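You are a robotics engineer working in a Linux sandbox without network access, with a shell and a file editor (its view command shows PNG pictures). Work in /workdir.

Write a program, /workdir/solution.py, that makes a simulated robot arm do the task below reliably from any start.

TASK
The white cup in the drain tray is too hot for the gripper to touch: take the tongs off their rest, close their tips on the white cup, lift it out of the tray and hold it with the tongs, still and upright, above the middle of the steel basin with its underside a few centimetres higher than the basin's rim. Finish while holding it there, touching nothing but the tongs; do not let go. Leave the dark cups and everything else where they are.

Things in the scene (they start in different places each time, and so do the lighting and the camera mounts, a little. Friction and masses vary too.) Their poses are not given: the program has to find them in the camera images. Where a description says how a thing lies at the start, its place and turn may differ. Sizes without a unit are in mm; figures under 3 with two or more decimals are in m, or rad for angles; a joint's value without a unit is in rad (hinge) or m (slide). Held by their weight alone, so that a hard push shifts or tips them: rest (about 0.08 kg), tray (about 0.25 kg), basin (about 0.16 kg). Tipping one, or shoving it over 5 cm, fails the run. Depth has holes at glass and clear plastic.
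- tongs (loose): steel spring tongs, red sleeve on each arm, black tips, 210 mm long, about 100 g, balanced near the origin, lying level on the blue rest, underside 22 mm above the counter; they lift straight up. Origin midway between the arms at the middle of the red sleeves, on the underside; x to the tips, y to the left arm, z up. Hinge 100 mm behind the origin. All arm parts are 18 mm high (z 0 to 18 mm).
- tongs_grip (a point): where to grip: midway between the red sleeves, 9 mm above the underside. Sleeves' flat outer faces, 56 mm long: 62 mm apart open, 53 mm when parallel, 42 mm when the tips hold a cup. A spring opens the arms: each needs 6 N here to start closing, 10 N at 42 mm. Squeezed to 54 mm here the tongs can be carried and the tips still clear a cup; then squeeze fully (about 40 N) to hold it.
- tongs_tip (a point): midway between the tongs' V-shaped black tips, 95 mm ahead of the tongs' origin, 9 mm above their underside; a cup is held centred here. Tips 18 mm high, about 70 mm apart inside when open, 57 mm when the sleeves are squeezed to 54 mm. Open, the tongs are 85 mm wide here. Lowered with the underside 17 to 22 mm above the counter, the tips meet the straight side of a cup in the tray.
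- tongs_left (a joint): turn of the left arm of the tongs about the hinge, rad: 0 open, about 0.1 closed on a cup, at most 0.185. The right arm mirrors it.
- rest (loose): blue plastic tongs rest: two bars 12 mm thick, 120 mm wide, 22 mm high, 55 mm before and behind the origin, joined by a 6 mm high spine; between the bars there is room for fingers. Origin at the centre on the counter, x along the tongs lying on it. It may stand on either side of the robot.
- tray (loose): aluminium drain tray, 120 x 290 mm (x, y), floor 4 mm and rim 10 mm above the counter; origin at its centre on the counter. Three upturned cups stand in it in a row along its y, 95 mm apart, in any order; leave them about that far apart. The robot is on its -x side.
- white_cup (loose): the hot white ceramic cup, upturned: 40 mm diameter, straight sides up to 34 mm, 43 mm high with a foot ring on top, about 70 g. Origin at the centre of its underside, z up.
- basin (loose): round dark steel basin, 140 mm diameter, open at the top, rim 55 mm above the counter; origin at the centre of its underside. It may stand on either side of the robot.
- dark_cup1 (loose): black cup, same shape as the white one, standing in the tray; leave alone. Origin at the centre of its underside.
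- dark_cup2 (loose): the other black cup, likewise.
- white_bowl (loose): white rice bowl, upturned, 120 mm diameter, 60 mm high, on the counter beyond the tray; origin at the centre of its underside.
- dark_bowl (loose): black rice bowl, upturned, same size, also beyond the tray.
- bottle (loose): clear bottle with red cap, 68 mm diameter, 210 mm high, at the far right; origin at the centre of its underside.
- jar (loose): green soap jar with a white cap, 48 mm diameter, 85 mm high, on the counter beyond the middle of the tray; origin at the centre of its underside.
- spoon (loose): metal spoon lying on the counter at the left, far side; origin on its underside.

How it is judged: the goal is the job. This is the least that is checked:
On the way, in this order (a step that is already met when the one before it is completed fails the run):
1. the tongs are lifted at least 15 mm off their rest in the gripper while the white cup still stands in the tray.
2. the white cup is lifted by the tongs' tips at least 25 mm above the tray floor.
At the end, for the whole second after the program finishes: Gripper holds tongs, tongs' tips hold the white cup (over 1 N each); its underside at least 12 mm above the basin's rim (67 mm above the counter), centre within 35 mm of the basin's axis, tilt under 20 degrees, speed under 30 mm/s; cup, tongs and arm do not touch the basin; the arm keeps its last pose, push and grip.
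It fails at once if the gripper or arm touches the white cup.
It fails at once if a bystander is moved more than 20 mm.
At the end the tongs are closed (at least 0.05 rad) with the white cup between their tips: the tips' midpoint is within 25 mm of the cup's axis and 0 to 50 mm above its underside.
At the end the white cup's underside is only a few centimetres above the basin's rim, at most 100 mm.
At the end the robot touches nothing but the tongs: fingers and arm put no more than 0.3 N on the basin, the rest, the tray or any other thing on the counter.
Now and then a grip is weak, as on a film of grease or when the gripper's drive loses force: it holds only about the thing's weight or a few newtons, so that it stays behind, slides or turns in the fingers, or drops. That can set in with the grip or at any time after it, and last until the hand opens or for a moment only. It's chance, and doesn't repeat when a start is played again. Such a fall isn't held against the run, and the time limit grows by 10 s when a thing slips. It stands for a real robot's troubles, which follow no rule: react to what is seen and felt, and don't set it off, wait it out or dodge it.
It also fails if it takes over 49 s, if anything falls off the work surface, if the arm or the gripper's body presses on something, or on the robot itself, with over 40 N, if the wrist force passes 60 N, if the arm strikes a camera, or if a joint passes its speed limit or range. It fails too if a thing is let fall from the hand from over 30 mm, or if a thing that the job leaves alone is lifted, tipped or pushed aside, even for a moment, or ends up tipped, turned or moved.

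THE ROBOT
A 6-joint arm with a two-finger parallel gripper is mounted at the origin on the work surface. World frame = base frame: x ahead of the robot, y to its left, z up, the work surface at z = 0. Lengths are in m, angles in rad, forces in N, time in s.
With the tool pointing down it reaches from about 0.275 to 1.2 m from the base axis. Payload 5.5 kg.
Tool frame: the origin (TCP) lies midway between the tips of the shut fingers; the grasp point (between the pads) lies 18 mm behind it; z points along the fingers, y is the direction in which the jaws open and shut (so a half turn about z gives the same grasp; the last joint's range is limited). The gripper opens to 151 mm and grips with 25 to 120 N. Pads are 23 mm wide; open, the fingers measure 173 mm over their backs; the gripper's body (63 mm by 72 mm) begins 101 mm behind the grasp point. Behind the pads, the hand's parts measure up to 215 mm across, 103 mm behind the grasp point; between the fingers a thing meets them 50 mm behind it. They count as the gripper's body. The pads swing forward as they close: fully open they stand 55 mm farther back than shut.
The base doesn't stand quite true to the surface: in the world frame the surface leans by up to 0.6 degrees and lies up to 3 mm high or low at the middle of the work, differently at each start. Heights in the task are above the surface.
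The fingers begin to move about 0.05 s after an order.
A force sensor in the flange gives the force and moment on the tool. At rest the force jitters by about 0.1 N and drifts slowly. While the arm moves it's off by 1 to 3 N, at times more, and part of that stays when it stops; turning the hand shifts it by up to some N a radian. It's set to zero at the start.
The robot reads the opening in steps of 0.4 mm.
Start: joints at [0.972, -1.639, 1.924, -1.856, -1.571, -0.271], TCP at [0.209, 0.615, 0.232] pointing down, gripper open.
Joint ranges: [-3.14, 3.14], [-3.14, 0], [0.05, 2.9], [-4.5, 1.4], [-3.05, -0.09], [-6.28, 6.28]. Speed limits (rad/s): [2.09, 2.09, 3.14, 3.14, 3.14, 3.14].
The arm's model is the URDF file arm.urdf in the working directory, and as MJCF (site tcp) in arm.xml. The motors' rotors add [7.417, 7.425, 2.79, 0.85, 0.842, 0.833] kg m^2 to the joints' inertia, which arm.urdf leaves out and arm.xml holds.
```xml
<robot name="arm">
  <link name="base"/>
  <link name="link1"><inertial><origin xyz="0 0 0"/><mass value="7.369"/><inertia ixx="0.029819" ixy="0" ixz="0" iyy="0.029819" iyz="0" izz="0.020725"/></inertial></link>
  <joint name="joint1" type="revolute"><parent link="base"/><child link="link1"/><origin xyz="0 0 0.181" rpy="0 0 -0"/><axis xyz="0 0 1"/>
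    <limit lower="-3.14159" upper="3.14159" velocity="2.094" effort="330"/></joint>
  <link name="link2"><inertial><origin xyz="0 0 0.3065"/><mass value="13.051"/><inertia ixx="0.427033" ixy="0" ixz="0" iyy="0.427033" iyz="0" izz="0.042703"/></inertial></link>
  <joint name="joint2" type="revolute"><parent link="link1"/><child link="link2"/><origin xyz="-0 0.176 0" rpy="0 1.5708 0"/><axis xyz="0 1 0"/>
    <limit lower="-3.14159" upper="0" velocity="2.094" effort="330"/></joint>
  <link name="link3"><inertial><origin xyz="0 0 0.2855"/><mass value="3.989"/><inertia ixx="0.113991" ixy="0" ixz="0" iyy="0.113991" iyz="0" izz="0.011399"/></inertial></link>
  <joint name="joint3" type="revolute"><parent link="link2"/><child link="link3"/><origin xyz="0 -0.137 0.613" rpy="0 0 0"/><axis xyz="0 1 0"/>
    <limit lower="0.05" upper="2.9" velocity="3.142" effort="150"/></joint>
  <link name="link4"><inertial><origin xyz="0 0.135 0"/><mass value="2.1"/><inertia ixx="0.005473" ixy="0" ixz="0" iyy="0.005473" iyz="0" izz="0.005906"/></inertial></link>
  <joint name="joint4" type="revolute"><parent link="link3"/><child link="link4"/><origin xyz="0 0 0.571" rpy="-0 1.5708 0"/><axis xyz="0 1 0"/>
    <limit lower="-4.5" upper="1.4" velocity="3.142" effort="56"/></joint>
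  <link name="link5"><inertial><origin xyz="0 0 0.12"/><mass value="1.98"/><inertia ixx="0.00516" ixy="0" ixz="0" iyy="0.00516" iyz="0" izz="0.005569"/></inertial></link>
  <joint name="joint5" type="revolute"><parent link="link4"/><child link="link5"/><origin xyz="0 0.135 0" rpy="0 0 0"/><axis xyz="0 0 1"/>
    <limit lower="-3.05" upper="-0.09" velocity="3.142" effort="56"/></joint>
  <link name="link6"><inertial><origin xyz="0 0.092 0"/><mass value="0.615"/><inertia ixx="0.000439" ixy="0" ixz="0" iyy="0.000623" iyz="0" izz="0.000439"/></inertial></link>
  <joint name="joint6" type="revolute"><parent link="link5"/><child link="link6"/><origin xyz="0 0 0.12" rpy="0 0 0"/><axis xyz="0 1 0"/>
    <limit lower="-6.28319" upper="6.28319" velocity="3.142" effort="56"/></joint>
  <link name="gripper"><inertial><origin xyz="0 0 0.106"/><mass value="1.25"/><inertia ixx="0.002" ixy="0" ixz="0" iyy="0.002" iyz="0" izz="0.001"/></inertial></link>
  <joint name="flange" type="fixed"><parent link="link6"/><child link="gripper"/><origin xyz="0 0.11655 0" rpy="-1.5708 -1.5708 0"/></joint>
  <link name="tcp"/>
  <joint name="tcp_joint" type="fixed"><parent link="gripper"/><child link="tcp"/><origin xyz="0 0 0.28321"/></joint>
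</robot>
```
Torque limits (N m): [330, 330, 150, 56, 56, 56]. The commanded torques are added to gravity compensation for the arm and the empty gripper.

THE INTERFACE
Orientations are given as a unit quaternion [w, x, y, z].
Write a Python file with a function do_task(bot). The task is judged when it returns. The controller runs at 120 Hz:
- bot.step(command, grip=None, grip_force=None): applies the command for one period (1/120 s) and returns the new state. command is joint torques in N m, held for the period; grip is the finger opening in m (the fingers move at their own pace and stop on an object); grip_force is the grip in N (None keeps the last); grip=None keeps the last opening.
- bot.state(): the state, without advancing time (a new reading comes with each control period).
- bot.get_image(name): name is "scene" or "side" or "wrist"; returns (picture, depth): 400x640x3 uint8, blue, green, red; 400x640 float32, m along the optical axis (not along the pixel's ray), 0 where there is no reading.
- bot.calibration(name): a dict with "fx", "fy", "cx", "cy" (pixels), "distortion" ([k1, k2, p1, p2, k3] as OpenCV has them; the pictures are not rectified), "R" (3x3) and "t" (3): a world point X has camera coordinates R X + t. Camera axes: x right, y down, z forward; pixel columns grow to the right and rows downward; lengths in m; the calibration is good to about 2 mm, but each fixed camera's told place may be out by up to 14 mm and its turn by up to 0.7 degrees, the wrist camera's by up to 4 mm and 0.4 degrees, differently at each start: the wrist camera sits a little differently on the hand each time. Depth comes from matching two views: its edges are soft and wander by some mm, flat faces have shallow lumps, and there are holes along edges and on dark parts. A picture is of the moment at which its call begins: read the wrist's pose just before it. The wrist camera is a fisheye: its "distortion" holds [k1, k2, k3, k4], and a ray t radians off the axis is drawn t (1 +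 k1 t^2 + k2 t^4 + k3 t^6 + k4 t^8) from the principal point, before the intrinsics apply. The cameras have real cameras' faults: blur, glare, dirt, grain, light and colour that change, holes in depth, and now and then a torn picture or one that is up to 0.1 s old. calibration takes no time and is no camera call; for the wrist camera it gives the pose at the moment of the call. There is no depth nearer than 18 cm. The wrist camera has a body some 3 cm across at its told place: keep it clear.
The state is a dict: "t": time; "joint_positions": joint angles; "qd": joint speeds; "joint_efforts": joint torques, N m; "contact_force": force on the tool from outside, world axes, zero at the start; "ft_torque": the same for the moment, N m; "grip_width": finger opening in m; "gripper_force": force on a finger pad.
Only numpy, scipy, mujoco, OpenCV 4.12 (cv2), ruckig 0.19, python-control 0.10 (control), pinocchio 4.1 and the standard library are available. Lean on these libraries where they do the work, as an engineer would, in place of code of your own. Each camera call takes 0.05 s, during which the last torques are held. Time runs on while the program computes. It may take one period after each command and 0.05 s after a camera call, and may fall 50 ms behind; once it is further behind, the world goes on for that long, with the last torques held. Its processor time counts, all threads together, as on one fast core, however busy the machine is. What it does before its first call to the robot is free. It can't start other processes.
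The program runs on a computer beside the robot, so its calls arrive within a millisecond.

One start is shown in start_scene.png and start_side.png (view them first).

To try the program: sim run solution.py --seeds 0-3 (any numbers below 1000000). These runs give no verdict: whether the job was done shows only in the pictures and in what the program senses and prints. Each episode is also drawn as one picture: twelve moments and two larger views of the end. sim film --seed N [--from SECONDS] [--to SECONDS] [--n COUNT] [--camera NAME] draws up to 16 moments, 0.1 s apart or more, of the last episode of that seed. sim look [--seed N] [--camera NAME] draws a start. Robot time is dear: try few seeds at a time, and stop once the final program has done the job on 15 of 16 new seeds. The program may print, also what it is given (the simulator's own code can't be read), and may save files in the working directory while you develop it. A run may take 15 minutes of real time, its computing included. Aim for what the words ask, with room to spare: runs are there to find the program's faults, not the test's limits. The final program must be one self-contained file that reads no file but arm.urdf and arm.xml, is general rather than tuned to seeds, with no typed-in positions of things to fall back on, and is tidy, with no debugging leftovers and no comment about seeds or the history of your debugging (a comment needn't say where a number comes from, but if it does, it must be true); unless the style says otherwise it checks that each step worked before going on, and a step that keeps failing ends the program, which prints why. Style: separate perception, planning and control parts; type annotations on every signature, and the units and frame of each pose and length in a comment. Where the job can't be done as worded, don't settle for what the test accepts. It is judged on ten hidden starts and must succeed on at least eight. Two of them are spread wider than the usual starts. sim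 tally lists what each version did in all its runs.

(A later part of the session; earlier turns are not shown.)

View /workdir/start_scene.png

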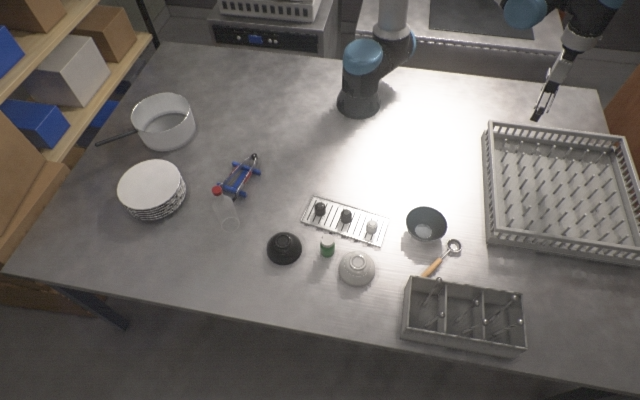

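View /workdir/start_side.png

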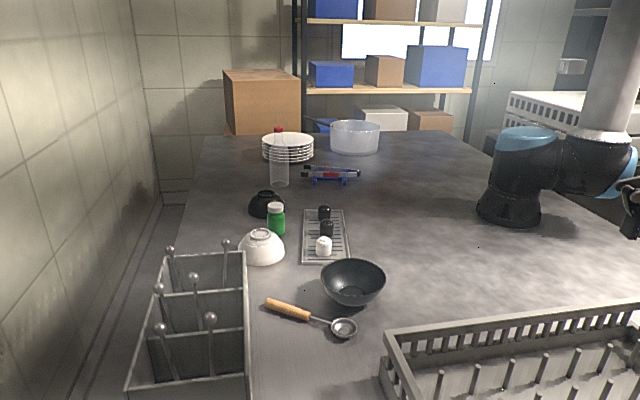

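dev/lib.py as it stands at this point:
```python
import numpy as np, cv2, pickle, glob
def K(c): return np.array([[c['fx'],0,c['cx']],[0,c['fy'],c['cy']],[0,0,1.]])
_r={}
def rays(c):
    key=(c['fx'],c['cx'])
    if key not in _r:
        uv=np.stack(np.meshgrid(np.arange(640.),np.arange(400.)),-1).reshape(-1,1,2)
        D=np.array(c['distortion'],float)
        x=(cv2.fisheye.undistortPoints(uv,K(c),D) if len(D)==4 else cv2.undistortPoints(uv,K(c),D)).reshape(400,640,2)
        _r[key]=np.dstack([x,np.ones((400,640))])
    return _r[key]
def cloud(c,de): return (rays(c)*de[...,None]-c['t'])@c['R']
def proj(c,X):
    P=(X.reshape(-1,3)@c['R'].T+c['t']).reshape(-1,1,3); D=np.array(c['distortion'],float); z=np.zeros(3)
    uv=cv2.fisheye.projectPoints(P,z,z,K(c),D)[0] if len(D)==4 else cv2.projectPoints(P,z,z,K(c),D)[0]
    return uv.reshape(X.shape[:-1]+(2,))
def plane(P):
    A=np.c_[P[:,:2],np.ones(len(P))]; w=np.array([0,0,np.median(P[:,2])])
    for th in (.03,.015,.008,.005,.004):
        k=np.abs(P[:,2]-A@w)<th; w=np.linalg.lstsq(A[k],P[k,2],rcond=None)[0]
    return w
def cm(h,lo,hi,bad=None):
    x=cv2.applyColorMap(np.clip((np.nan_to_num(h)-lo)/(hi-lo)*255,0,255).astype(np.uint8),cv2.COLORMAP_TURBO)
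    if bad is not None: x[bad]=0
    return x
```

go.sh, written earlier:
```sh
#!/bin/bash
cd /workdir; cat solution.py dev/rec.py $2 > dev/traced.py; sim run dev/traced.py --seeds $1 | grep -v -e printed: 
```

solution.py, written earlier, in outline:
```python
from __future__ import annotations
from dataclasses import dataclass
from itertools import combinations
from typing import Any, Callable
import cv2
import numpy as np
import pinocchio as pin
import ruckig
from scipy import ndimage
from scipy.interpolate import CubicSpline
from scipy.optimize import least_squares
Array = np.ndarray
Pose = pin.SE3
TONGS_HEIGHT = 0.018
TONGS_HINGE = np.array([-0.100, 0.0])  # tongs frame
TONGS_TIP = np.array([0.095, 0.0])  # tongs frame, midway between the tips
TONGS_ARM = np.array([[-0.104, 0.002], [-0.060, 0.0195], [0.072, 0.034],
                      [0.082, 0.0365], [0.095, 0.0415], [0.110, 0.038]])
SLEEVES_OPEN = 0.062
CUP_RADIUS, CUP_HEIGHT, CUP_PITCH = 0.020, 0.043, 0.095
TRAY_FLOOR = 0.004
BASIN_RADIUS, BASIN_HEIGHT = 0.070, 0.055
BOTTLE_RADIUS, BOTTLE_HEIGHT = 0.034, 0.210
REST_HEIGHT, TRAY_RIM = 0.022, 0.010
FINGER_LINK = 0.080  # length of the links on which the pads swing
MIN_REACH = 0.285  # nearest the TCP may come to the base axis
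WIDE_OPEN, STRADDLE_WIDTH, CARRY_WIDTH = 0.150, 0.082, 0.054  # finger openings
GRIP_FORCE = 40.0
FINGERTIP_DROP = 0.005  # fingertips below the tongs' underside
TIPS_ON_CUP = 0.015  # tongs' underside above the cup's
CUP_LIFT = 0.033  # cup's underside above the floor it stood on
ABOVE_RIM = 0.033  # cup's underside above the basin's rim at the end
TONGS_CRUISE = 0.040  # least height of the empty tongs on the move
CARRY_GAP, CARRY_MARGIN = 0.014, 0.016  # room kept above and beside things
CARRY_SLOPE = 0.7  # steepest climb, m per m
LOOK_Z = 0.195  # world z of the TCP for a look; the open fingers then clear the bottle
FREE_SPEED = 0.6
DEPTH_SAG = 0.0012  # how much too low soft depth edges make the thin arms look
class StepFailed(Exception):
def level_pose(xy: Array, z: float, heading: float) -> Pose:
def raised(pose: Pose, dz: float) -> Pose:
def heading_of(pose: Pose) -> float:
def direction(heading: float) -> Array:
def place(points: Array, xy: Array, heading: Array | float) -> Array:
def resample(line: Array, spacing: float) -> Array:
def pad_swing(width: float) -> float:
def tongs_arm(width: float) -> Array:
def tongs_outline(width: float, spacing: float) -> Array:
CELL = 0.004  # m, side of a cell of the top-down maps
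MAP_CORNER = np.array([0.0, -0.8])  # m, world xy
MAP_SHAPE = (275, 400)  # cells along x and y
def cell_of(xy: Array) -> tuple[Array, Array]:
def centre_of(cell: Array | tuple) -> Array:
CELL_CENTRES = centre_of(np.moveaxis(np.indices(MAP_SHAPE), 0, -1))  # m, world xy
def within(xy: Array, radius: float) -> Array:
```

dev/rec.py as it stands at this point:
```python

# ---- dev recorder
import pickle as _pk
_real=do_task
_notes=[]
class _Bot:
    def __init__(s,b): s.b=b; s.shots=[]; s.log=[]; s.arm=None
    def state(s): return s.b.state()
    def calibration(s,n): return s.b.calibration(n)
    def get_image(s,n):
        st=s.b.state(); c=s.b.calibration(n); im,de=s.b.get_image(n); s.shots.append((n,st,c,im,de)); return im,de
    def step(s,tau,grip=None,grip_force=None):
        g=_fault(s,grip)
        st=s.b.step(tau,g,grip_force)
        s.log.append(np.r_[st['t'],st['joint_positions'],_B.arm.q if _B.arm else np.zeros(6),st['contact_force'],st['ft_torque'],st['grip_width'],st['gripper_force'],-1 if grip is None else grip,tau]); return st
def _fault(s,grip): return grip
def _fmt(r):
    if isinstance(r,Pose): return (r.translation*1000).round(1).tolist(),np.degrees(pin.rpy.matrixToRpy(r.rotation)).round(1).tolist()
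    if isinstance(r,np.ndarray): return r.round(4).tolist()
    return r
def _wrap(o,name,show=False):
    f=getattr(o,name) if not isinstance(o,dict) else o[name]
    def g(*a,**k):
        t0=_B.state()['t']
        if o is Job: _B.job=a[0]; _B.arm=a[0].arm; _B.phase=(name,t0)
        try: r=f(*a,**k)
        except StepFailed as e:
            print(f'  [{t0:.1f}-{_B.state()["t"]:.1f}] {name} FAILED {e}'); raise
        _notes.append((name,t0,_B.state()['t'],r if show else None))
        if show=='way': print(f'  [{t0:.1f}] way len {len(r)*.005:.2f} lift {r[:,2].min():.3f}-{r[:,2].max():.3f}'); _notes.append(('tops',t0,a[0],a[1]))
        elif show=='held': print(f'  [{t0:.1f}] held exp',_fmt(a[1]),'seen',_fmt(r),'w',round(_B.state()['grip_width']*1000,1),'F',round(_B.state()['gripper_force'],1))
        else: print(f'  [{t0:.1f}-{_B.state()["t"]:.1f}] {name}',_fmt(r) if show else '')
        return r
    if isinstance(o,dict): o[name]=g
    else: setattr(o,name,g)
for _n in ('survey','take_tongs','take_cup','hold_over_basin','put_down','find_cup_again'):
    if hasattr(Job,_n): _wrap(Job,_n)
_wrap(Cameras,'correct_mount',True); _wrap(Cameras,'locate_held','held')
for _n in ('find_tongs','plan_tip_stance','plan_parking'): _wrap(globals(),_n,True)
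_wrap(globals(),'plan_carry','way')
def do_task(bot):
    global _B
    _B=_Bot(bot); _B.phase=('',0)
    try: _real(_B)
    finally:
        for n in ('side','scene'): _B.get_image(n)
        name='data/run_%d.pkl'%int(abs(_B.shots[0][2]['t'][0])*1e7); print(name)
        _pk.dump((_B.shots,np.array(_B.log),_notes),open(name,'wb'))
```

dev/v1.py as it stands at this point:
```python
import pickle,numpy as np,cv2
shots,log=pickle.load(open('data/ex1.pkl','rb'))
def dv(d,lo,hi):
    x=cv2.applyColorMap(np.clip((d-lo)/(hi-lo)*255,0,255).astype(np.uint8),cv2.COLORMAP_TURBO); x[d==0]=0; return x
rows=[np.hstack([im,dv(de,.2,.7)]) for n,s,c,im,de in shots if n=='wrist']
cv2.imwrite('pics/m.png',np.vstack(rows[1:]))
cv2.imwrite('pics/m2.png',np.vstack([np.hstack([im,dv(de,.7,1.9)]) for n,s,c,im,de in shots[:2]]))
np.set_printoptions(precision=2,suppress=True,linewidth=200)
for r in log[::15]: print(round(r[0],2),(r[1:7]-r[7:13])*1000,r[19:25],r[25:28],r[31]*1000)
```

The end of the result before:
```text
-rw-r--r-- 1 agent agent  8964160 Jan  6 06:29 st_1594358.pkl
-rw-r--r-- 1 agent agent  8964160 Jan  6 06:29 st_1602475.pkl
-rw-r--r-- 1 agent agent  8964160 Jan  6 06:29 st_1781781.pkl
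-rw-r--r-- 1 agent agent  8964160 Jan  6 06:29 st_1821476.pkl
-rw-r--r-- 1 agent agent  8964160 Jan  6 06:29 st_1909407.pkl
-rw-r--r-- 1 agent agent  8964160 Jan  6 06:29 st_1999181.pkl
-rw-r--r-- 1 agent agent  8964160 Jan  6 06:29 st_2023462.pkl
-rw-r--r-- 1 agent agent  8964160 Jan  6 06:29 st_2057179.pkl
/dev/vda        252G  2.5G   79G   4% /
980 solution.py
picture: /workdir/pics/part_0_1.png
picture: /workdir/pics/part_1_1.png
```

```bash
cd /workdir; ls -la data/run_*; rm data/run_*; python3 - <<'EOF'
s=open('dev/rec.py').read()
s=s.replace("""        _pk.dump((_B.shots,np.array(_B.log),_notes),open(name,'wb'))""","""        import os; os.makedirs(name[:-4],exist_ok=True)
        _pk.dump((np.array(_B.log),_notes,_B.job.cameras.mount),open(name[:-4]+'/log.pkl','wb'))
        for i in range(0,200,10):
            if _B.shots[i:i+10]: _pk.dump(_B.shots[i:i+10],open(name[:-4]+'/s%03d.pkl'%i,'wb'))
            elif os.path.exists(name[:-4]+'/s%03d.pkl'%i): os.remove(name[:-4]+'/s%03d.pkl'%i)""")
s=s.replace("for _n in ('find_tongs'","""_g=Cameras.glance_at_held
def _gl(s,*a):
    r=_g(s,*a)
    if not r: print('  [%.2f] glance failed'%_B.state()['t'])
    return r
Cameras.glance_at_held=_gl
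for _n in ('find_tongs'""")
open('dev/rec.py','w').write(s)
EOF
cat > dev/an.py <<'EOF'
import sys; sys.path.insert(0,'.')
from solution import *
import pickle,glob,time,os
from lib import cm
np.set_printoptions(precision=3,suppress=True,linewidth=220)
def load(k=None):
    d=max(glob.glob('data/run_*/log.pkl'),key=os.path.getmtime)[:-8] if k is None else f'data/run_{k}'
    log,notes,mount=pickle.load(open(d+'/log.pkl','rb'))
    shots=[s for f in sorted(glob.glob(d+'/s*.pkl')) for s in pickle.load(open(f,'rb'))]
    return log,notes,mount,shots
_m=load_model(); _d=_m.createData()
def fk(q): pin.forwardKinematics(_m,_d,q); return pin.updateFramePlacement(_m,_d,_m.getFrameId('tcp'))*TOOL_TO_HAND
def table(log,t0,t1,st=6):
    for r in log[(log[:,0]>=t0)&(log[:,0]<=t1)][::st]:
        p=fk(r[1:7]).translation; print('%.2f'%r[0],(p*1000).round(1),'err',((fk(r[7:13]).translation-p)*1000).round(2),'F',r[13:16].round(1),'T',r[16:19].round(2),'w %.1f gf %.1f cmd %.1f'%(r[19]*1000,r[20],r[21]*1000))
def ways(notes,fn='pics/m.png'):
    out=[]
    for n,m in zip(notes,notes[1:]):
        if n[0]=='plan_carry':
            I=cv2.resize(cm(m[2],0,.2),None,fx=2,fy=2,interpolation=0)
            for k,s in enumerate(n[3]):
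                P=place(m[3],s[:2],s[3]) if k in(0,len(n[3])-1) else place(np.array([[0,0],[.095,0]]),s[:2],s[3])
                for p in P: i,j=cell_of(p); I[2*i:2*i+2,2*j:2*j+2]=255
            out.append(I)
    cv2.imwrite(fn,np.hstack(out))
EOF
dev/go.sh 1; cd /workdir; cat > dev/a1.py <<'EOF'
from an import *
log,notes,mount,shots=load()
table(log,10,21,9); ways(notes)
k=np.linalg.norm(log[:,13:16],axis=1).argmax(); print(log[k,0],log[k,13:16])
w=[s for s in shots if s[0]=='wrist' and s[1]['t']>12]
sel=[w[0],w[len(w)//2-2],w[len(w)//2+1],w[-7],w[-1]]
cv2.imwrite('pics/m2.png',np.vstack([np.hstack([s[3][:300],cm(s[4],.17,.3,s[4]==0)[:300]]) for s in sel]))
EOF
python3 dev/a1.py
```

View /workdir/pics/m.png

View /workdir/pics/m2.png

```text
-rw-r--r-- 1 agent agent 67108864 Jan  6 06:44 data/run_1835449.pkl
seed 1: ran (23.87 s, 0.12 s of it while the program computed)
  peaks (forces smoothed over 0.04 s; joint_speed as a share of its limit): {'wrist_N': 16.57, 'joint_speed': 0.68}
      [6.2-6.2] correct_mount [-0.0003, -0.0048, 0.0]
      [0.0-6.2] survey 
      [8.1-8.1] find_tongs ([382.8, 351.7, 26.4], [0.0, 0.5, 14.0])
      [12.6] held exp ([0.1, 0.0, 9.7], [0.0, 0.0, 0.0]) seen ([0.1, -0.9, 9.2], [0.0, -0.2, -0.2]) w 54.3 F 7.3
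      [6.2-12.9] take_tongs 
      [12.9-12.9] plan_tip_stance [0.6188, 0.0582, 0.019, -0.1386]
      [12.9] way len 0.51 lift 0.040-0.100
      [15.4] held exp ([0.1, 0.0, 9.7], [0.0, 0.0, 0.0]) seen ([0.1, -0.8, 9.3], [0.0, -0.1, -0.3]) w 54.3 F 7.3
      [16.7] held exp ([0.1, 0.0, 9.7], [0.0, 0.0, 0.0]) seen ([0.1, -1.1, 9.1], [0.0, -0.1, -0.1]) w 54.3 F 7.3
      [18.9] held exp ([0.1, 0.0, 7.7], [0.0, 0.0, 0.0]) seen ([0.0, -1.0, 5.9], [0.0, -0.7, -0.2]) w 41.1 F 41.1
      [12.9-19.2] take_cup 
      [19.2-19.2] plan_tip_stance [0.4921, -0.3561, 0.103, -0.1386]
      [19.2] way len 0.49 lift 0.052-0.150
      [22.1] held exp ([0.1, 0.0, 7.7], [0.0, 0.0, 0.0]) seen ([0.0, -1.1, 6.1], [0.0, -0.5, -0.0]) w 41.1 F 41.7
      [19.2-22.5] hold_over_basin 
    data/run_1835449.pkl
seed 1 drawn, picture: /workdir/pics/film_19_1.png
1 run
10.00 [382.7 351.6  25. ] err [-0.04 -0.02  0.05] F [-5.4 -0.5  0.4] T [ 0.02 -0.02 -0.02] w 82.1 gf 0.0 cmd 82.0
10.07 [382.7 351.6  24.5] err [-0.03 -0.01  0.11] F [-4.9 -0.7  1.1] T [ 0.02 -0.06 -0.02] w 82.1 gf 0.0 cmd 82.0
10.15 [382.7 351.6  23.2] err [0.01 0.   0.21] F [-5.6 -0.8  0.5] T [-0.03  0.07 -0.01] w 82.1 gf 0.0 cmd 82.0
10.22 [382.7 351.6  21.4] err [0.02 0.   0.23] F [-5.6 -0.9 -0. ] T [-0.02  0.05 -0.02] w 82.1 gf 0.0 cmd 82.0
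10.30 [382.7 351.6  19.6] err [-0.01  0.    0.21] F [-4.6 -0.9  0.7] T [ 0.01 -0.07 -0.01] w 82.1 gf 0.0 cmd 82.0
10.38 [382.7 351.6  17.7] err [-0.01 -0.    0.2 ] F [-5.1 -0.6  0.7] T [ 0.01 -0.02 -0.02] w 82.1 gf 0.0 cmd 82.0
10.45 [382.7 351.6  15.8] err [0.02 0.01 0.22] F [-5.8 -0.5  0.4] T [-0.04  0.09 -0.02] w 82.1 gf 0.0 cmd 82.0
10.53 [382.7 351.6  13.9] err [ 0.01 -0.    0.21] F [-6.  -0.8  0.1] T [-0.01  0.04 -0.01] w 82.1 gf 0.0 cmd 82.0
10.60 [382.7 351.6  12.1] err [-0.02 -0.    0.18] F [-4.5 -0.6  0.4] T [ 0.04 -0.05 -0.01] w 82.1 gf 0.0 cmd 82.0
10.68 [382.7 351.6  10.7] err [-0.   -0.    0.12] F [-5.7 -0.9 -0. ] T [-0.01  0.01 -0.02] w 82.1 gf 0.0 cmd 82.0
10.75 [382.7 351.6  10.1] err [0.01 0.   0.04] F [-5.5 -0.8 -0.2] T [-0.04  0.06 -0.02] w 82.1 gf 0.0 cmd 82.0
10.82 [382.7 351.6  10.1] err [-0. -0. -0.] F [-5.5 -0.6  0.4] T [-0.01 -0.01 -0.02] w 82.1 gf 0.0 cmd 82.0
10.90 [382.6 351.6  10. ] err [0.04 0.01 0.05] F [-5.3 -0.9  0. ] T [-0.04  0.04 -0.02] w 82.1 gf 0.0 cmd 82.0
10.97 [382.7 351.6  10.1] err [-0.01 -0.   -0.01] F [-5.  -0.7  0.7] T [ 0.01 -0.01 -0.01] w 82.1 gf 0.0 cmd 81.9
11.05 [382.7 351.6  10.5] err [-0.02 -0.01 -0.07] F [-5.4 -0.3  0.4] T [ 0.02 -0.01 -0.01] w 81.8 gf 0.0 cmd 80.7
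11.12 [382.7 351.6  11.1] err [ 0.    0.   -0.09] F [-5.5 -0.7 -0.6] T [-0.02  0.07 -0.02] w 80.3 gf 0.0 cmd 77.9
11.20 [382.7 351.6  12. ] err [-0.01 -0.01 -0.11] F [-5.4 -0.7  0.1] T [ 0.01  0.01 -0.02] w 77.1 gf 0.0 cmd 74.2
11.28 [382.7 351.6  13. ] err [-0.02 -0.01 -0.11] F [-5.4 -0.5  0.2] T [ 0.03 -0.05 -0.02] w 73.5 gf 0.0 cmd 70.4
11.35 [382.7 351.6  13.8] err [ 0.    0.01 -0.09] F [-5.1 -0.7 -0.7] T [-0.05  0.02 -0.02] w 69.6 gf 0.0 cmd 66.5
11.43 [382.7 351.6  14.7] err [ 0.    0.   -0.09] F [-5.1 -0.6 -0.8] T [-0.01  0.01 -0.01] w 65.7 gf 0.0 cmd 62.7
11.50 [382.7 351.6  15.6] err [ 0.01 -0.01 -0.09] F [-5.  -0.6 -0.9] T [ 0.05 -0.06 -0.01] w 62.1 gf 5.7 cmd 58.9
11.57 [382.7 351.6  16.4] err [-0.02  0.   -0.08] F [-5.1 -0.9  0.9] T [-0.05 -0.03 -0.02] w 58.5 gf 6.6 cmd 55.8
11.65 [382.9 351.7  16.9] err [-0.26 -0.08 -0.22] F [-5.7 -1.   5.2] T [-0.1   0.08 -0.03] w 55.7 gf 7.6 cmd 54.3
11.72 [383.1 351.8  17.1] err [-0.46 -0.17 -0.37] F [-5.9 -1.1  7.3] T [-0.13  0.14 -0.03] w 54.3 gf 8.1 cmd 54.0
11.80 [383.2 351.8  17.1] err [-0.49 -0.17 -0.38] F [-5.  -0.5  8. ] T [ 0.19 -0.22 -0.03] w 54.3 gf 8.1 cmd 54.0
11.88 [383.2 351.8  17.1] err [-0.49 -0.19 -0.38] F [-5.6 -1.1  9.1] T [-0.1   0.05 -0.03] w 54.3 gf 8.1 cmd 54.0
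11.95 [383.2 351.8  17.1] err [-0.49 -0.18 -0.37] F [-5.7 -1.3 10.4] T [-0.11 -0.05 -0.03] w 54.3 gf 8.2 cmd 54.0
12.03 [383.  351.7  17.2] err [-0.33 -0.12 -0.28] F [-4.  -0.9  1.4] T [ 0.08 -0.33 -0.02] w 54.3 gf 7.4 cmd 54.0
12.10 [382.1 351.4  18.7] err [0.61 0.23 0.09] F [-5.1 -0.3 -3.8] T [-0.02  0.05 -0.02] w 54.3 gf 7.3 cmd 54.0
12.18 [382.  351.4  24.3] err [ 0.69  0.26 -0.21] F [-5.9 -0.4 -1.8] T [ 0.01  0.   -0.01] w 54.3 gf 7.3 cmd 54.0
12.25 [382.2 351.4  31.7] err [ 0.48  0.18 -0.44] F [-5.  -0.2 -0.6] T [ 0.04 -0.08 -0.02] w 54.3 gf 7.3 cmd 54.0
12.32 [382.4 351.5  39.3] err [ 0.32  0.12 -0.51] F [-4.9 -1.  -1.4] T [ 0.02  0.01 -0.02] w 54.3 gf 7.3 cmd 54.0
12.40 [382.5 351.5  45.3] err [ 0.21  0.07 -0.35] F [-5.4 -1.2  0. ] T [-0.02  0.05 -0.02] w 54.3 gf 7.3 cmd 54.0
12.47 [382.5 351.6  48.2] err [ 0.13  0.05 -0.04] F [-5.3 -0.4  0.2] T [ 0.05 -0.06 -0.02] w 54.3 gf 7.3 cmd 54.0
12.55 [382.6 351.6  48.6] err [0.08 0.03 0.06] F [-5.2 -0.4 -0.6] T [ 0.03 -0.03 -0.02] w 54.3 gf 7.3 cmd 54.0
12.62 [382.6 351.6  48.7] err [0.04 0.02 0.01] F [-5.4 -0.3 -1. ] T [ 0.01 -0.01 -0.01] w 54.3 gf 7.3 cmd 54.0
12.80 [382.6 351.6  48.7] err [0.09 0.04 0.04] F [-5.6 -0.4 -1. ] T [-0.    0.04 -0.01] w 54.3 gf 7.3 cmd 54.0
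12.93 [382.6 351.6  48.7] err [0.03 0.02 0.  ] F [-5.6 -0.7 -1. ] T [ 0.    0.02 -0.01] w 54.3 gf 7.3 cmd 54.0
13.05 [382.8 351.   49. ] err [0.04 0.08 0.01] F [-7.6  1.9 -0.1] T [ 0.43  0.34 -0.01] w 54.3 gf 7.3 cmd 54.0
13.12 [383.6 347.6  50.8] err [-0.09  0.52 -0.25] F [-7.9  1.7 -0.9] T [ 0.28  0.51 -0.01] w 54.3 gf 7.3 cmd 54.0
13.20 [385.3 339.8  52.1] err [-0.2   1.09 -0.04] F [-7.5  1.4  0.9] T [ 0.3   0.36 -0.01] w 54.3 gf 7.3 cmd 54.0
13.28 [387.7 328.3  48.9] err [-0.26  1.33  0.58] F [-4.7  0.5  1.2] T [ 0.04 -0.02 -0.01] w 54.3 gf 7.3 cmd 54.0
13.40 [391.5 307.1  37.5] err [-0.31  1.4   0.74] F [-2.8  2.1  3. ] T [ 0.59 -0.6  -0.01] w 54.3 gf 7.3 cmd 54.0
13.47 [393.8 292.2  36.8] err [-0.23  1.63 -0.24] F [-8.6 -1.6 -5.3] T [-0.12  0.44 -0.01] w 54.3 gf 7.3 cmd 54.0
13.55 [396.1 278.1  42.3] err [-0.16  1.52 -0.9 ] F [-8.6 -0.3 -5.5] T [-0.1   0.62  0.  ] w 54.3 gf 7.3 cmd 54.0
13.62 [398.9 263.6  52.2] err [-0.43  1.68 -1.38] F [-2.8  1.7  1.7] T [ 0.43 -0.45 -0.01] w 54.3 gf 7.3 cmd 54.0
13.75 [404.  233.7  72.9] err [-0.06  2.3  -1.29] F [-1.9 -0.7  2.4] T [ 0.   -0.55 -0.02] w 54.3 gf 7.3 cmd 54.0
13.82 [408.2 217.2  85.1] err [-0.52  1.69 -1.27] F [-4.6 -1.3 -1.7] T [-0.18 -0.04 -0.01] w 54.3 gf 7.3 cmd 54.0
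13.90 [411.9 202.4  93.3] err [-0.53  1.54 -0.67] F [-7.1  0.4 -0.9] T [ 0.1   0.38 -0.01] w 54.3 gf 7.3 cmd 54.0
13.97 [416.4 186.5  95.6] err [-0.65  1.71 -0.1 ] F [-5.2  0.2  1.7] T [ 0.02 -0.12 -0.02] w 54.3 gf 7.3 cmd 54.0
14.10 [424.4 161.4  89. ] err [-0.2   1.56  0.9 ] F [-7.1 -0.5 -0.3] T [-0.13  0.14 -0.03] w 54.3 gf 7.3 cmd 54.0
14.18 [430.5 147.3  78.8] err [-0.74  1.62  1.2 ] F [-5.9  1.   2.2] T [ 0.14  0.11 -0.03] w 54.3 gf 7.3 cmd 54.0
14.25 [438.1 131.6  66.7] err [-0.97  1.69  1.25] F [-6.7 -1.6  0.7] T [-0.15 -0.02 -0.03] w 54.3 gf 7.3 cmd 54.0
14.32 [446.7 116.7  57.5] err [-1.09  1.64  0.68] F [-8.5  0.7 -2.7] T [ 0.02  0.23 -0.03] w 54.3 gf 7.3 cmd 54.0
14.45 [463.4  94.2  45.1] err [-1.01  1.4   0.77] F [-13.4   1.1  -9.1] T [-0.06  1.13 -0.03] w 54.3 gf 7.3 cmd 54.0
14.53 [474.   83.8  36.8] err [-1.22  1.13  0.69] F [-7.7  0.7 -2.1] T [-0.07  0.02 -0.03] w 54.3 gf 7.3 cmd 54.0
14.60 [487.1  73.6  34.6] err [-1.72  1.13  0.05] F [-3.9 -0.4  2.8] T [-0.25 -0.57 -0.04] w 54.3 gf 7.3 cmd 54.0
14.68 [503.5  64.   34.1] err [-1.98  1.01  0.2 ] F [-9.7 -0.1 -4.9] T [-0.12  0.73 -0.04] w 54.3 gf 7.3 cmd 54.0
14.80 [532.7  54.3  36.2] err [-2.38  0.36 -0.63] F [-10.2   0.4  -8.3] T [ 0.03  0.71 -0.04] w 54.3 gf 7.3 cmd 54.0
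14.88 [546.3  51.9  42.9] err [-1.47  0.21 -0.87] F [-6.1 -0.8  1.2] T [-0.12 -0.2  -0.04] w 54.3 gf 7.3 cmd 54.0
14.95 [560.5  51.   51. ] err [-1.5   0.1  -0.64] F [-6.9 -1.4  3.1] T [-0.21 -0.26 -0.05] w 54.3 gf 7.3 cmd 54.0
15.03 [576.3  51.5  53.9] err [-1.56 -0.09  0.19] F [-10.6  -1.1  -3.9] T [-0.05  0.66 -0.05] w 54.3 gf 7.3 cmd 54.0
15.15 [605.3  55.4  54. ] err [-1.77 -0.37  0.18] F [-7.6  1.5 -2.8] T [ 0.36 -0.01 -0.05] w 54.3 gf 7.3 cmd 54.0
15.22 [615.4  57.5  54. ] err [-0.63 -0.15  0.06] F [-5.2  1.7 -0.8] T [ 0.23 -0.46 -0.04] w 54.3 gf 7.3 cmd 54.0
15.30 [618.5  58.1  54. ] err [ 0.04 -0.01  0.03] F [-7.3  1.1 -1.2] T [ 0.07 -0.14 -0.05] w 54.3 gf 7.3 cmd 54.0
15.38 [618.6  58.2  54. ] err [0.14 0.01 0.07] F [-8.3  0.1 -2.4] T [ 0.    0.18 -0.05] w 54.3 gf 7.3 cmd 54.0
15.50 [618.8  58.2  54. ] err [0.02 0.02 0.02] F [-7.3  0.2 -1.2] T [-0.01 -0.03 -0.04] w 54.3 gf 7.3 cmd 54.0
15.68 [618.8  58.2  54. ] err [ 0.03 -0.    0.03] F [-8.   0.3 -1. ] T [-0.01  0.07 -0.05] w 54.3 gf 7.3 cmd 54.0
15.75 [618.7  58.2  54. ] err [ 0.04 -0.02  0.03] F [-8.3  0.9 -1.5] T [ 0.07  0.08 -0.05] w 54.3 gf 7.3 cmd 54.0
15.82 [618.8  58.2  53.7] err [0.01 0.   0.09] F [-7.8  0.9 -0.7] T [ 0.01  0.04 -0.05] w 54.3 gf 7.3 cmd 54.0
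15.90 [618.8  58.2  51.6] err [0.   0.01 0.34] F [-7.5  0.4 -0.5] T [-0.01  0.04 -0.04] w 54.3 gf 7.3 cmd 54.0
15.97 [618.8  58.2  47.3] err [ 0.02 -0.    0.55] F [-7.5  0.1 -0.3] T [-0.    0.05 -0.04] w 54.3 gf 7.3 cmd 54.0
16.05 [618.8  58.2  42.1] err [ 0.02 -0.01  0.57] F [-7.7  0.6 -1. ] T [ 0.03  0.06 -0.04] w 54.3 gf 7.3 cmd 54.0
16.12 [618.8  58.2  36.9] err [ 0.01 -0.01  0.57] F [-7.8  0.3 -1. ] T [-0.    0.03 -0.05] w 54.3 gf 7.3 cmd 54.0
16.20 [618.8  58.2  31.6] err [ 0.01 -0.    0.57] F [-8.2  0.7 -0.5] T [-0.01  0.04 -0.05] w 54.3 gf 7.3 cmd 54.0
16.27 [618.8  58.2  26.3] err [0.01 0.   0.58] F [-7.4  1.3 -1.1] T [ 0.02  0.11 -0.04] w 54.3 gf 7.3 cmd 54.0
16.35 [618.8  58.2  21.1] err [-0.   -0.    0.57] F [-7.8  0.1 -0.5] T [-0.01  0.03 -0.05] w 54.3 gf 7.3 cmd 54.0
16.43 [618.8  58.2  16.2] err [0.   0.   0.49] F [-7.2  0.1 -1.4] T [-0.01  0.06 -0.04] w 54.3 gf 7.3 cmd 54.0
16.50 [618.8  58.2  13. ] err [-0.    0.    0.24] F [-7.8  0.4 -2. ] T [-0.    0.08 -0.04] w 54.3 gf 7.3 cmd 54.0
16.57 [618.8  58.2  12.1] err [-0.01  0.01  0.03] F [-7.   0.8 -0.9] T [ 0.01  0.   -0.04] w 54.3 gf 7.3 cmd 54.0
16.65 [618.8  58.2  12.1] err [-0.02  0.   -0.  ] F [-7.2  0.8 -0.2] T [ 0.02  0.01 -0.04] w 54.3 gf 7.3 cmd 54.0
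16.77 [618.8  58.2  12. ] err [-0.02  0.02  0.07] F [-7.4  0.4 -0.7] T [ 0.    0.04 -0.05] w 54.3 gf 7.3 cmd 54.0
16.95 [618.8  58.2  12. ] err [-0.02  0.01  0.01] F [-7.8  0.3 -0.5] T [-0.    0.02 -0.05] w 54.3 gf 7.3 cmd 54.0
17.02 [618.8  58.2  12. ] err [ 0.   -0.02  0.  ] F [-8.   0.7 -0.7] T [ 0.02  0.06 -0.04] w 54.3 gf 7.3 cmd 54.0
17.10 [618.8  58.2  12.1] err [ 0.01 -0.    0.  ] F [-7.7  0.8 -0.8] T [ 0.01  0.06 -0.05] w 54.3 gf 7.3 cmd 53.9
17.18 [618.8  58.2  12.2] err [-0.01  0.01 -0.04] F [-7.3  0.9 -0.4] T [ 0.02 -0.02 -0.04] w 53.9 gf 7.4 cmd 53.0
17.25 [618.8  58.2  12.4] err [ 0.   -0.   -0.03] F [-7.6  0.7 -1.1] T [ 0.01  0.09 -0.04] w 52.8 gf 7.6 cmd 51.2
17.32 [618.8  58.2  12.7] err [ 0.    0.   -0.03] F [-7.7  0.7 -1.1] T [ 0.02  0.06 -0.04] w 51.1 gf 9.0 cmd 48.8
17.40 [618.8  58.2  13. ] err [-0.01  0.   -0.05] F [-7.1  0.4 -0.4] T [-0.01 -0.01 -0.05] w 48.6 gf 9.9 cmd 46.4
17.48 [618.8  58.2  13.3] err [-0.   -0.   -0.04] F [-7.5  0.7 -1.1] T [-0.01  0.06 -0.04] w 46.1 gf 10.6 cmd 44.0
17.55 [618.8  58.2  13.6] err [ 0.01 -0.01 -0.01] F [-7.8  0.5 -1.3] T [-0.03  0.1  -0.05] w 43.9 gf 19.3 cmd 41.8
17.62 [618.7  58.2  13.7] err [ 0.06 -0.01  0.01] F [-9.   1.5 -0.8] T [0.18 0.2  0.01] w 42.1 gf 24.1 cmd 40.4
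17.70 [618.8  58.2  13.8] err [-0.02  0.02 -0.02] F [-7.5  0.8 -0.8] T [-0.04  0.1  -0.05] w 41.4 gf 39.0 cmd 40.0
17.77 [618.8  58.2  13.8] err [-0.02  0.03 -0.02] F [-7.7  0.7 -0.5] T [-0.02  0.11 -0.05] w 41.4 gf 40.8 cmd -1000.0
17.85 [618.8  58.2  13.8] err [-0.02  0.02 -0.01] F [-7.3  0.7 -0.5] T [-0.05  0.03 -0.05] w 41.4 gf 40.8 cmd 0.0
17.93 [618.8  58.2  13.8] err [-0.03  0.02 -0.03] F [-7.4  0.5  0. ] T [-0.07  0.03 -0.05] w 41.4 gf 40.8 cmd 0.0
18.00 [618.8  58.2  13.8] err [-0.02  0.02 -0.01] F [-7.6  0.7 -0.6] T [-0.04  0.05 -0.05] w 41.4 gf 40.8 cmd 0.0
18.07 [618.8  58.2  13.8] err [-0.01  0.01 -0.01] F [-7.5  0.8 -0.5] T [-0.07  0.03 -0.05] w 41.4 gf 40.8 cmd 0.0
18.20 [618.9  58.2  14.2] err [-0.08  0.01 -0.03] F [-7.   0.4 -1.3] T [-0.05  0.   -0.04] w 41.4 gf 40.9 cmd 0.0
18.27 [618.6  58.2  16.5] err [ 0.15 -0.05 -0.27] F [-7.8  0.9 -4. ] T [ 0.04  0.32 -0.04] w 41.1 gf 41.0 cmd 0.0
18.35 [618.7  58.2  21.1] err [ 0.11 -0.05 -0.51] F [-6.5  0.8 -1.1] T [ 0.01 -0.01 -0.04] w 41.1 gf 41.0 cmd 0.0
18.43 [618.7  58.2  26.3] err [ 0.08 -0.03 -0.54] F [-7.5  0.4 -2. ] T [-0.03  0.11 -0.05] w 41.1 gf 41.0 cmd 0.0
18.55 [618.5  58.3  34.8] err [ 0.29 -0.13 -0.33] F [-8.8  0.9 -3.4] T [ 0.1   0.37 -0.05] w 41.1 gf 41.0 cmd 0.0
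18.62 [618.7  58.2  40.3] err [ 0.06 -0.01 -0.52] F [-7.8  0.1 -2.2] T [ 0.04  0.14 -0.04] w 41.1 gf 41.0 cmd 0.0
18.70 [618.9  58.2  44.6] err [-0.07  0.02 -0.47] F [-6.2  0.3  0.7] T [-0.02 -0.1  -0.04] w 41.1 gf 41.1 cmd 0.0
18.77 [618.8  58.2  46.5] err [ 0.01  0.01 -0.11] F [-8.4  0.6 -3.3] T [ 0.02  0.31 -0.05] w 41.1 gf 41.0 cmd 0.0
18.90 [618.1  58.3  46.1] err [ 0.67 -0.12  0.69] F [-10.8   0.8  -7.6] T [ 0.16  0.93 -0.04] w 41.1 gf 41.1 cmd 0.0
19.02 [619.3  58.1  47.5] err [-0.54  0.09 -0.65] F [-7.8  0.3 -1.1] T [-0.01  0.12 -0.04] w 41.1 gf 41.1 cmd 0.0
19.15 [618.8  58.2  46.8] err [0.02 0.02 0.01] F [-6.1 -0.1  0. ] T [-0.04 -0.19 -0.04] w 41.1 gf 41.2 cmd -1000.0
19.27 [618.8  58.2  46.8] err [-0.02 -0.   -0.04] F [-7.2  0.5 -2.2] T [ 0.06  0.16 -0.05] w 41.1 gf 41.1 cmd 0.0
19.40 [618.8  57.7  49.6] err [-0.09  0.11 -0.49] F [-7.  -0.1 -4.5] T [ 0.03  0.15 -0.05] w 41.1 gf 41.1 cmd 0.0
19.48 [618.3  55.5  57. ] err [ 0.12  0.38 -0.98] F [-6.8  2.2 -2.1] T [ 0.36 -0.04 -0.04] w 41.1 gf 41.1 cmd 0.0
19.55 [617.   48.2  65.2] err [ 0.24  1.03 -0.8 ] F [-6.9  2.2 -1.3] T [ 0.31  0.07 -0.03] w 41.1 gf 41.1 cmd 0.0
19.62 [614.8  36.7  70.5] err [ 0.33  1.36 -0.39] F [-8.   1.6 -0.8] T [ 0.2   0.11 -0.03] w 41.1 gf 41.1 cmd 0.0
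19.75 [609.6  13.4  73.2] err [0.45 1.53 0.04] F [-7.8 -0.3 -1.9] T [-0.01  0.18 -0.04] w 41.1 gf 41.1 cmd 0.0
19.82 [606.   -1.2  73.4] err [ 0.43  1.58 -0.03] F [-5.3 -0.2 -0.2] T [-0.07 -0.05 -0.04] w 41.1 gf 41.1 cmd 0.0
19.90 [602.2 -15.7  73.4] err [ 0.47  1.58 -0.01] F [-7.8  0.9 -2.8] T [-0.05  0.19 -0.04] w 41.1 gf 41.1 cmd 0.0
19.98 [598.2 -30.2  73.4] err [0.48 1.57 0.  ] F [-8.1  0.5 -2. ] T [-0.02  0.13 -0.04] w 41.1 gf 41.1 cmd 0.0
20.10 [591.5 -54.2  73.2] err [ 0.36  1.57 -0.09] F [-7.4  1.5 -2.1] T [-0.01  0.04 -0.04] w 41.1 gf 41.1 cmd 0.0
20.18 [587.1 -68.6  73. ] err [0.55 1.57 0.04] F [-8.3  1.4 -2.2] T [ 0.02  0.28 -0.04] w 41.1 gf 41.1 cmd 0.0
20.25 [582.9 -82.9  73.1] err [0.53 1.59 0.02] F [-6.4  1.2 -1.1] T [-0.04  0.06 -0.04] w 41.1 gf 41.1 cmd 0.0
20.32 [578.5 -97.3  73.2] err [0.51 1.6  0.01] F [-6.7  0.3 -1.3] T [-0.07  0.05 -0.04] w 41.1 gf 41.1 cmd 0.0
20.45 [ 571.4 -120.8   75.3] err [ 0.39  1.64 -0.4 ] F [-6.1  0.5 -4.8] T [-0.14  0.08 -0.05] w 41.1 gf 41.1 cmd 0.0
20.52 [ 567.3 -133.1   81.6] err [ 0.43  1.32 -0.88] F [-6.6  0.9 -1.7] T [-0.06  0.04 -0.04] w 41.1 gf 41.1 cmd 0.0
20.60 [ 563.5 -144.9   90. ] err [ 0.46  1.23 -0.9 ] F [-8.7  0.6 -3.8] T [ 0.1   0.22 -0.04] w 41.1 gf 41.1 cmd 0.0
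20.68 [ 559.8 -156.6   98.6] err [ 0.44  1.26 -0.92] F [-7.5  0.8 -1.2] T [ 0.01  0.05 -0.04] w 41.1 gf 41.1 cmd 0.0
20.80 [ 553.4 -175.9  112.9] err [ 0.52  1.19 -0.79] F [-5.9 -1.   0.6] T [-0.22 -0.21 -0.05] w 41.1 gf 41.2 cmd 0.0
20.88 [ 549.7 -187.7  121.6] err [ 0.43  1.28 -0.94] F [-9.1 -0.7 -4.1] T [ 0.04  0.25 -0.04] w 41.1 gf 41.1 cmd 0.0
20.95 [ 545.9 -199.4  130.3] err [ 0.43  1.3  -0.95] F [-7.8  0.1 -3.7] T [ 0.07  0.18 -0.04] w 41.1 gf 41.1 cmd 0.0
21.85 [-15.202   1.937 -25.297]
```

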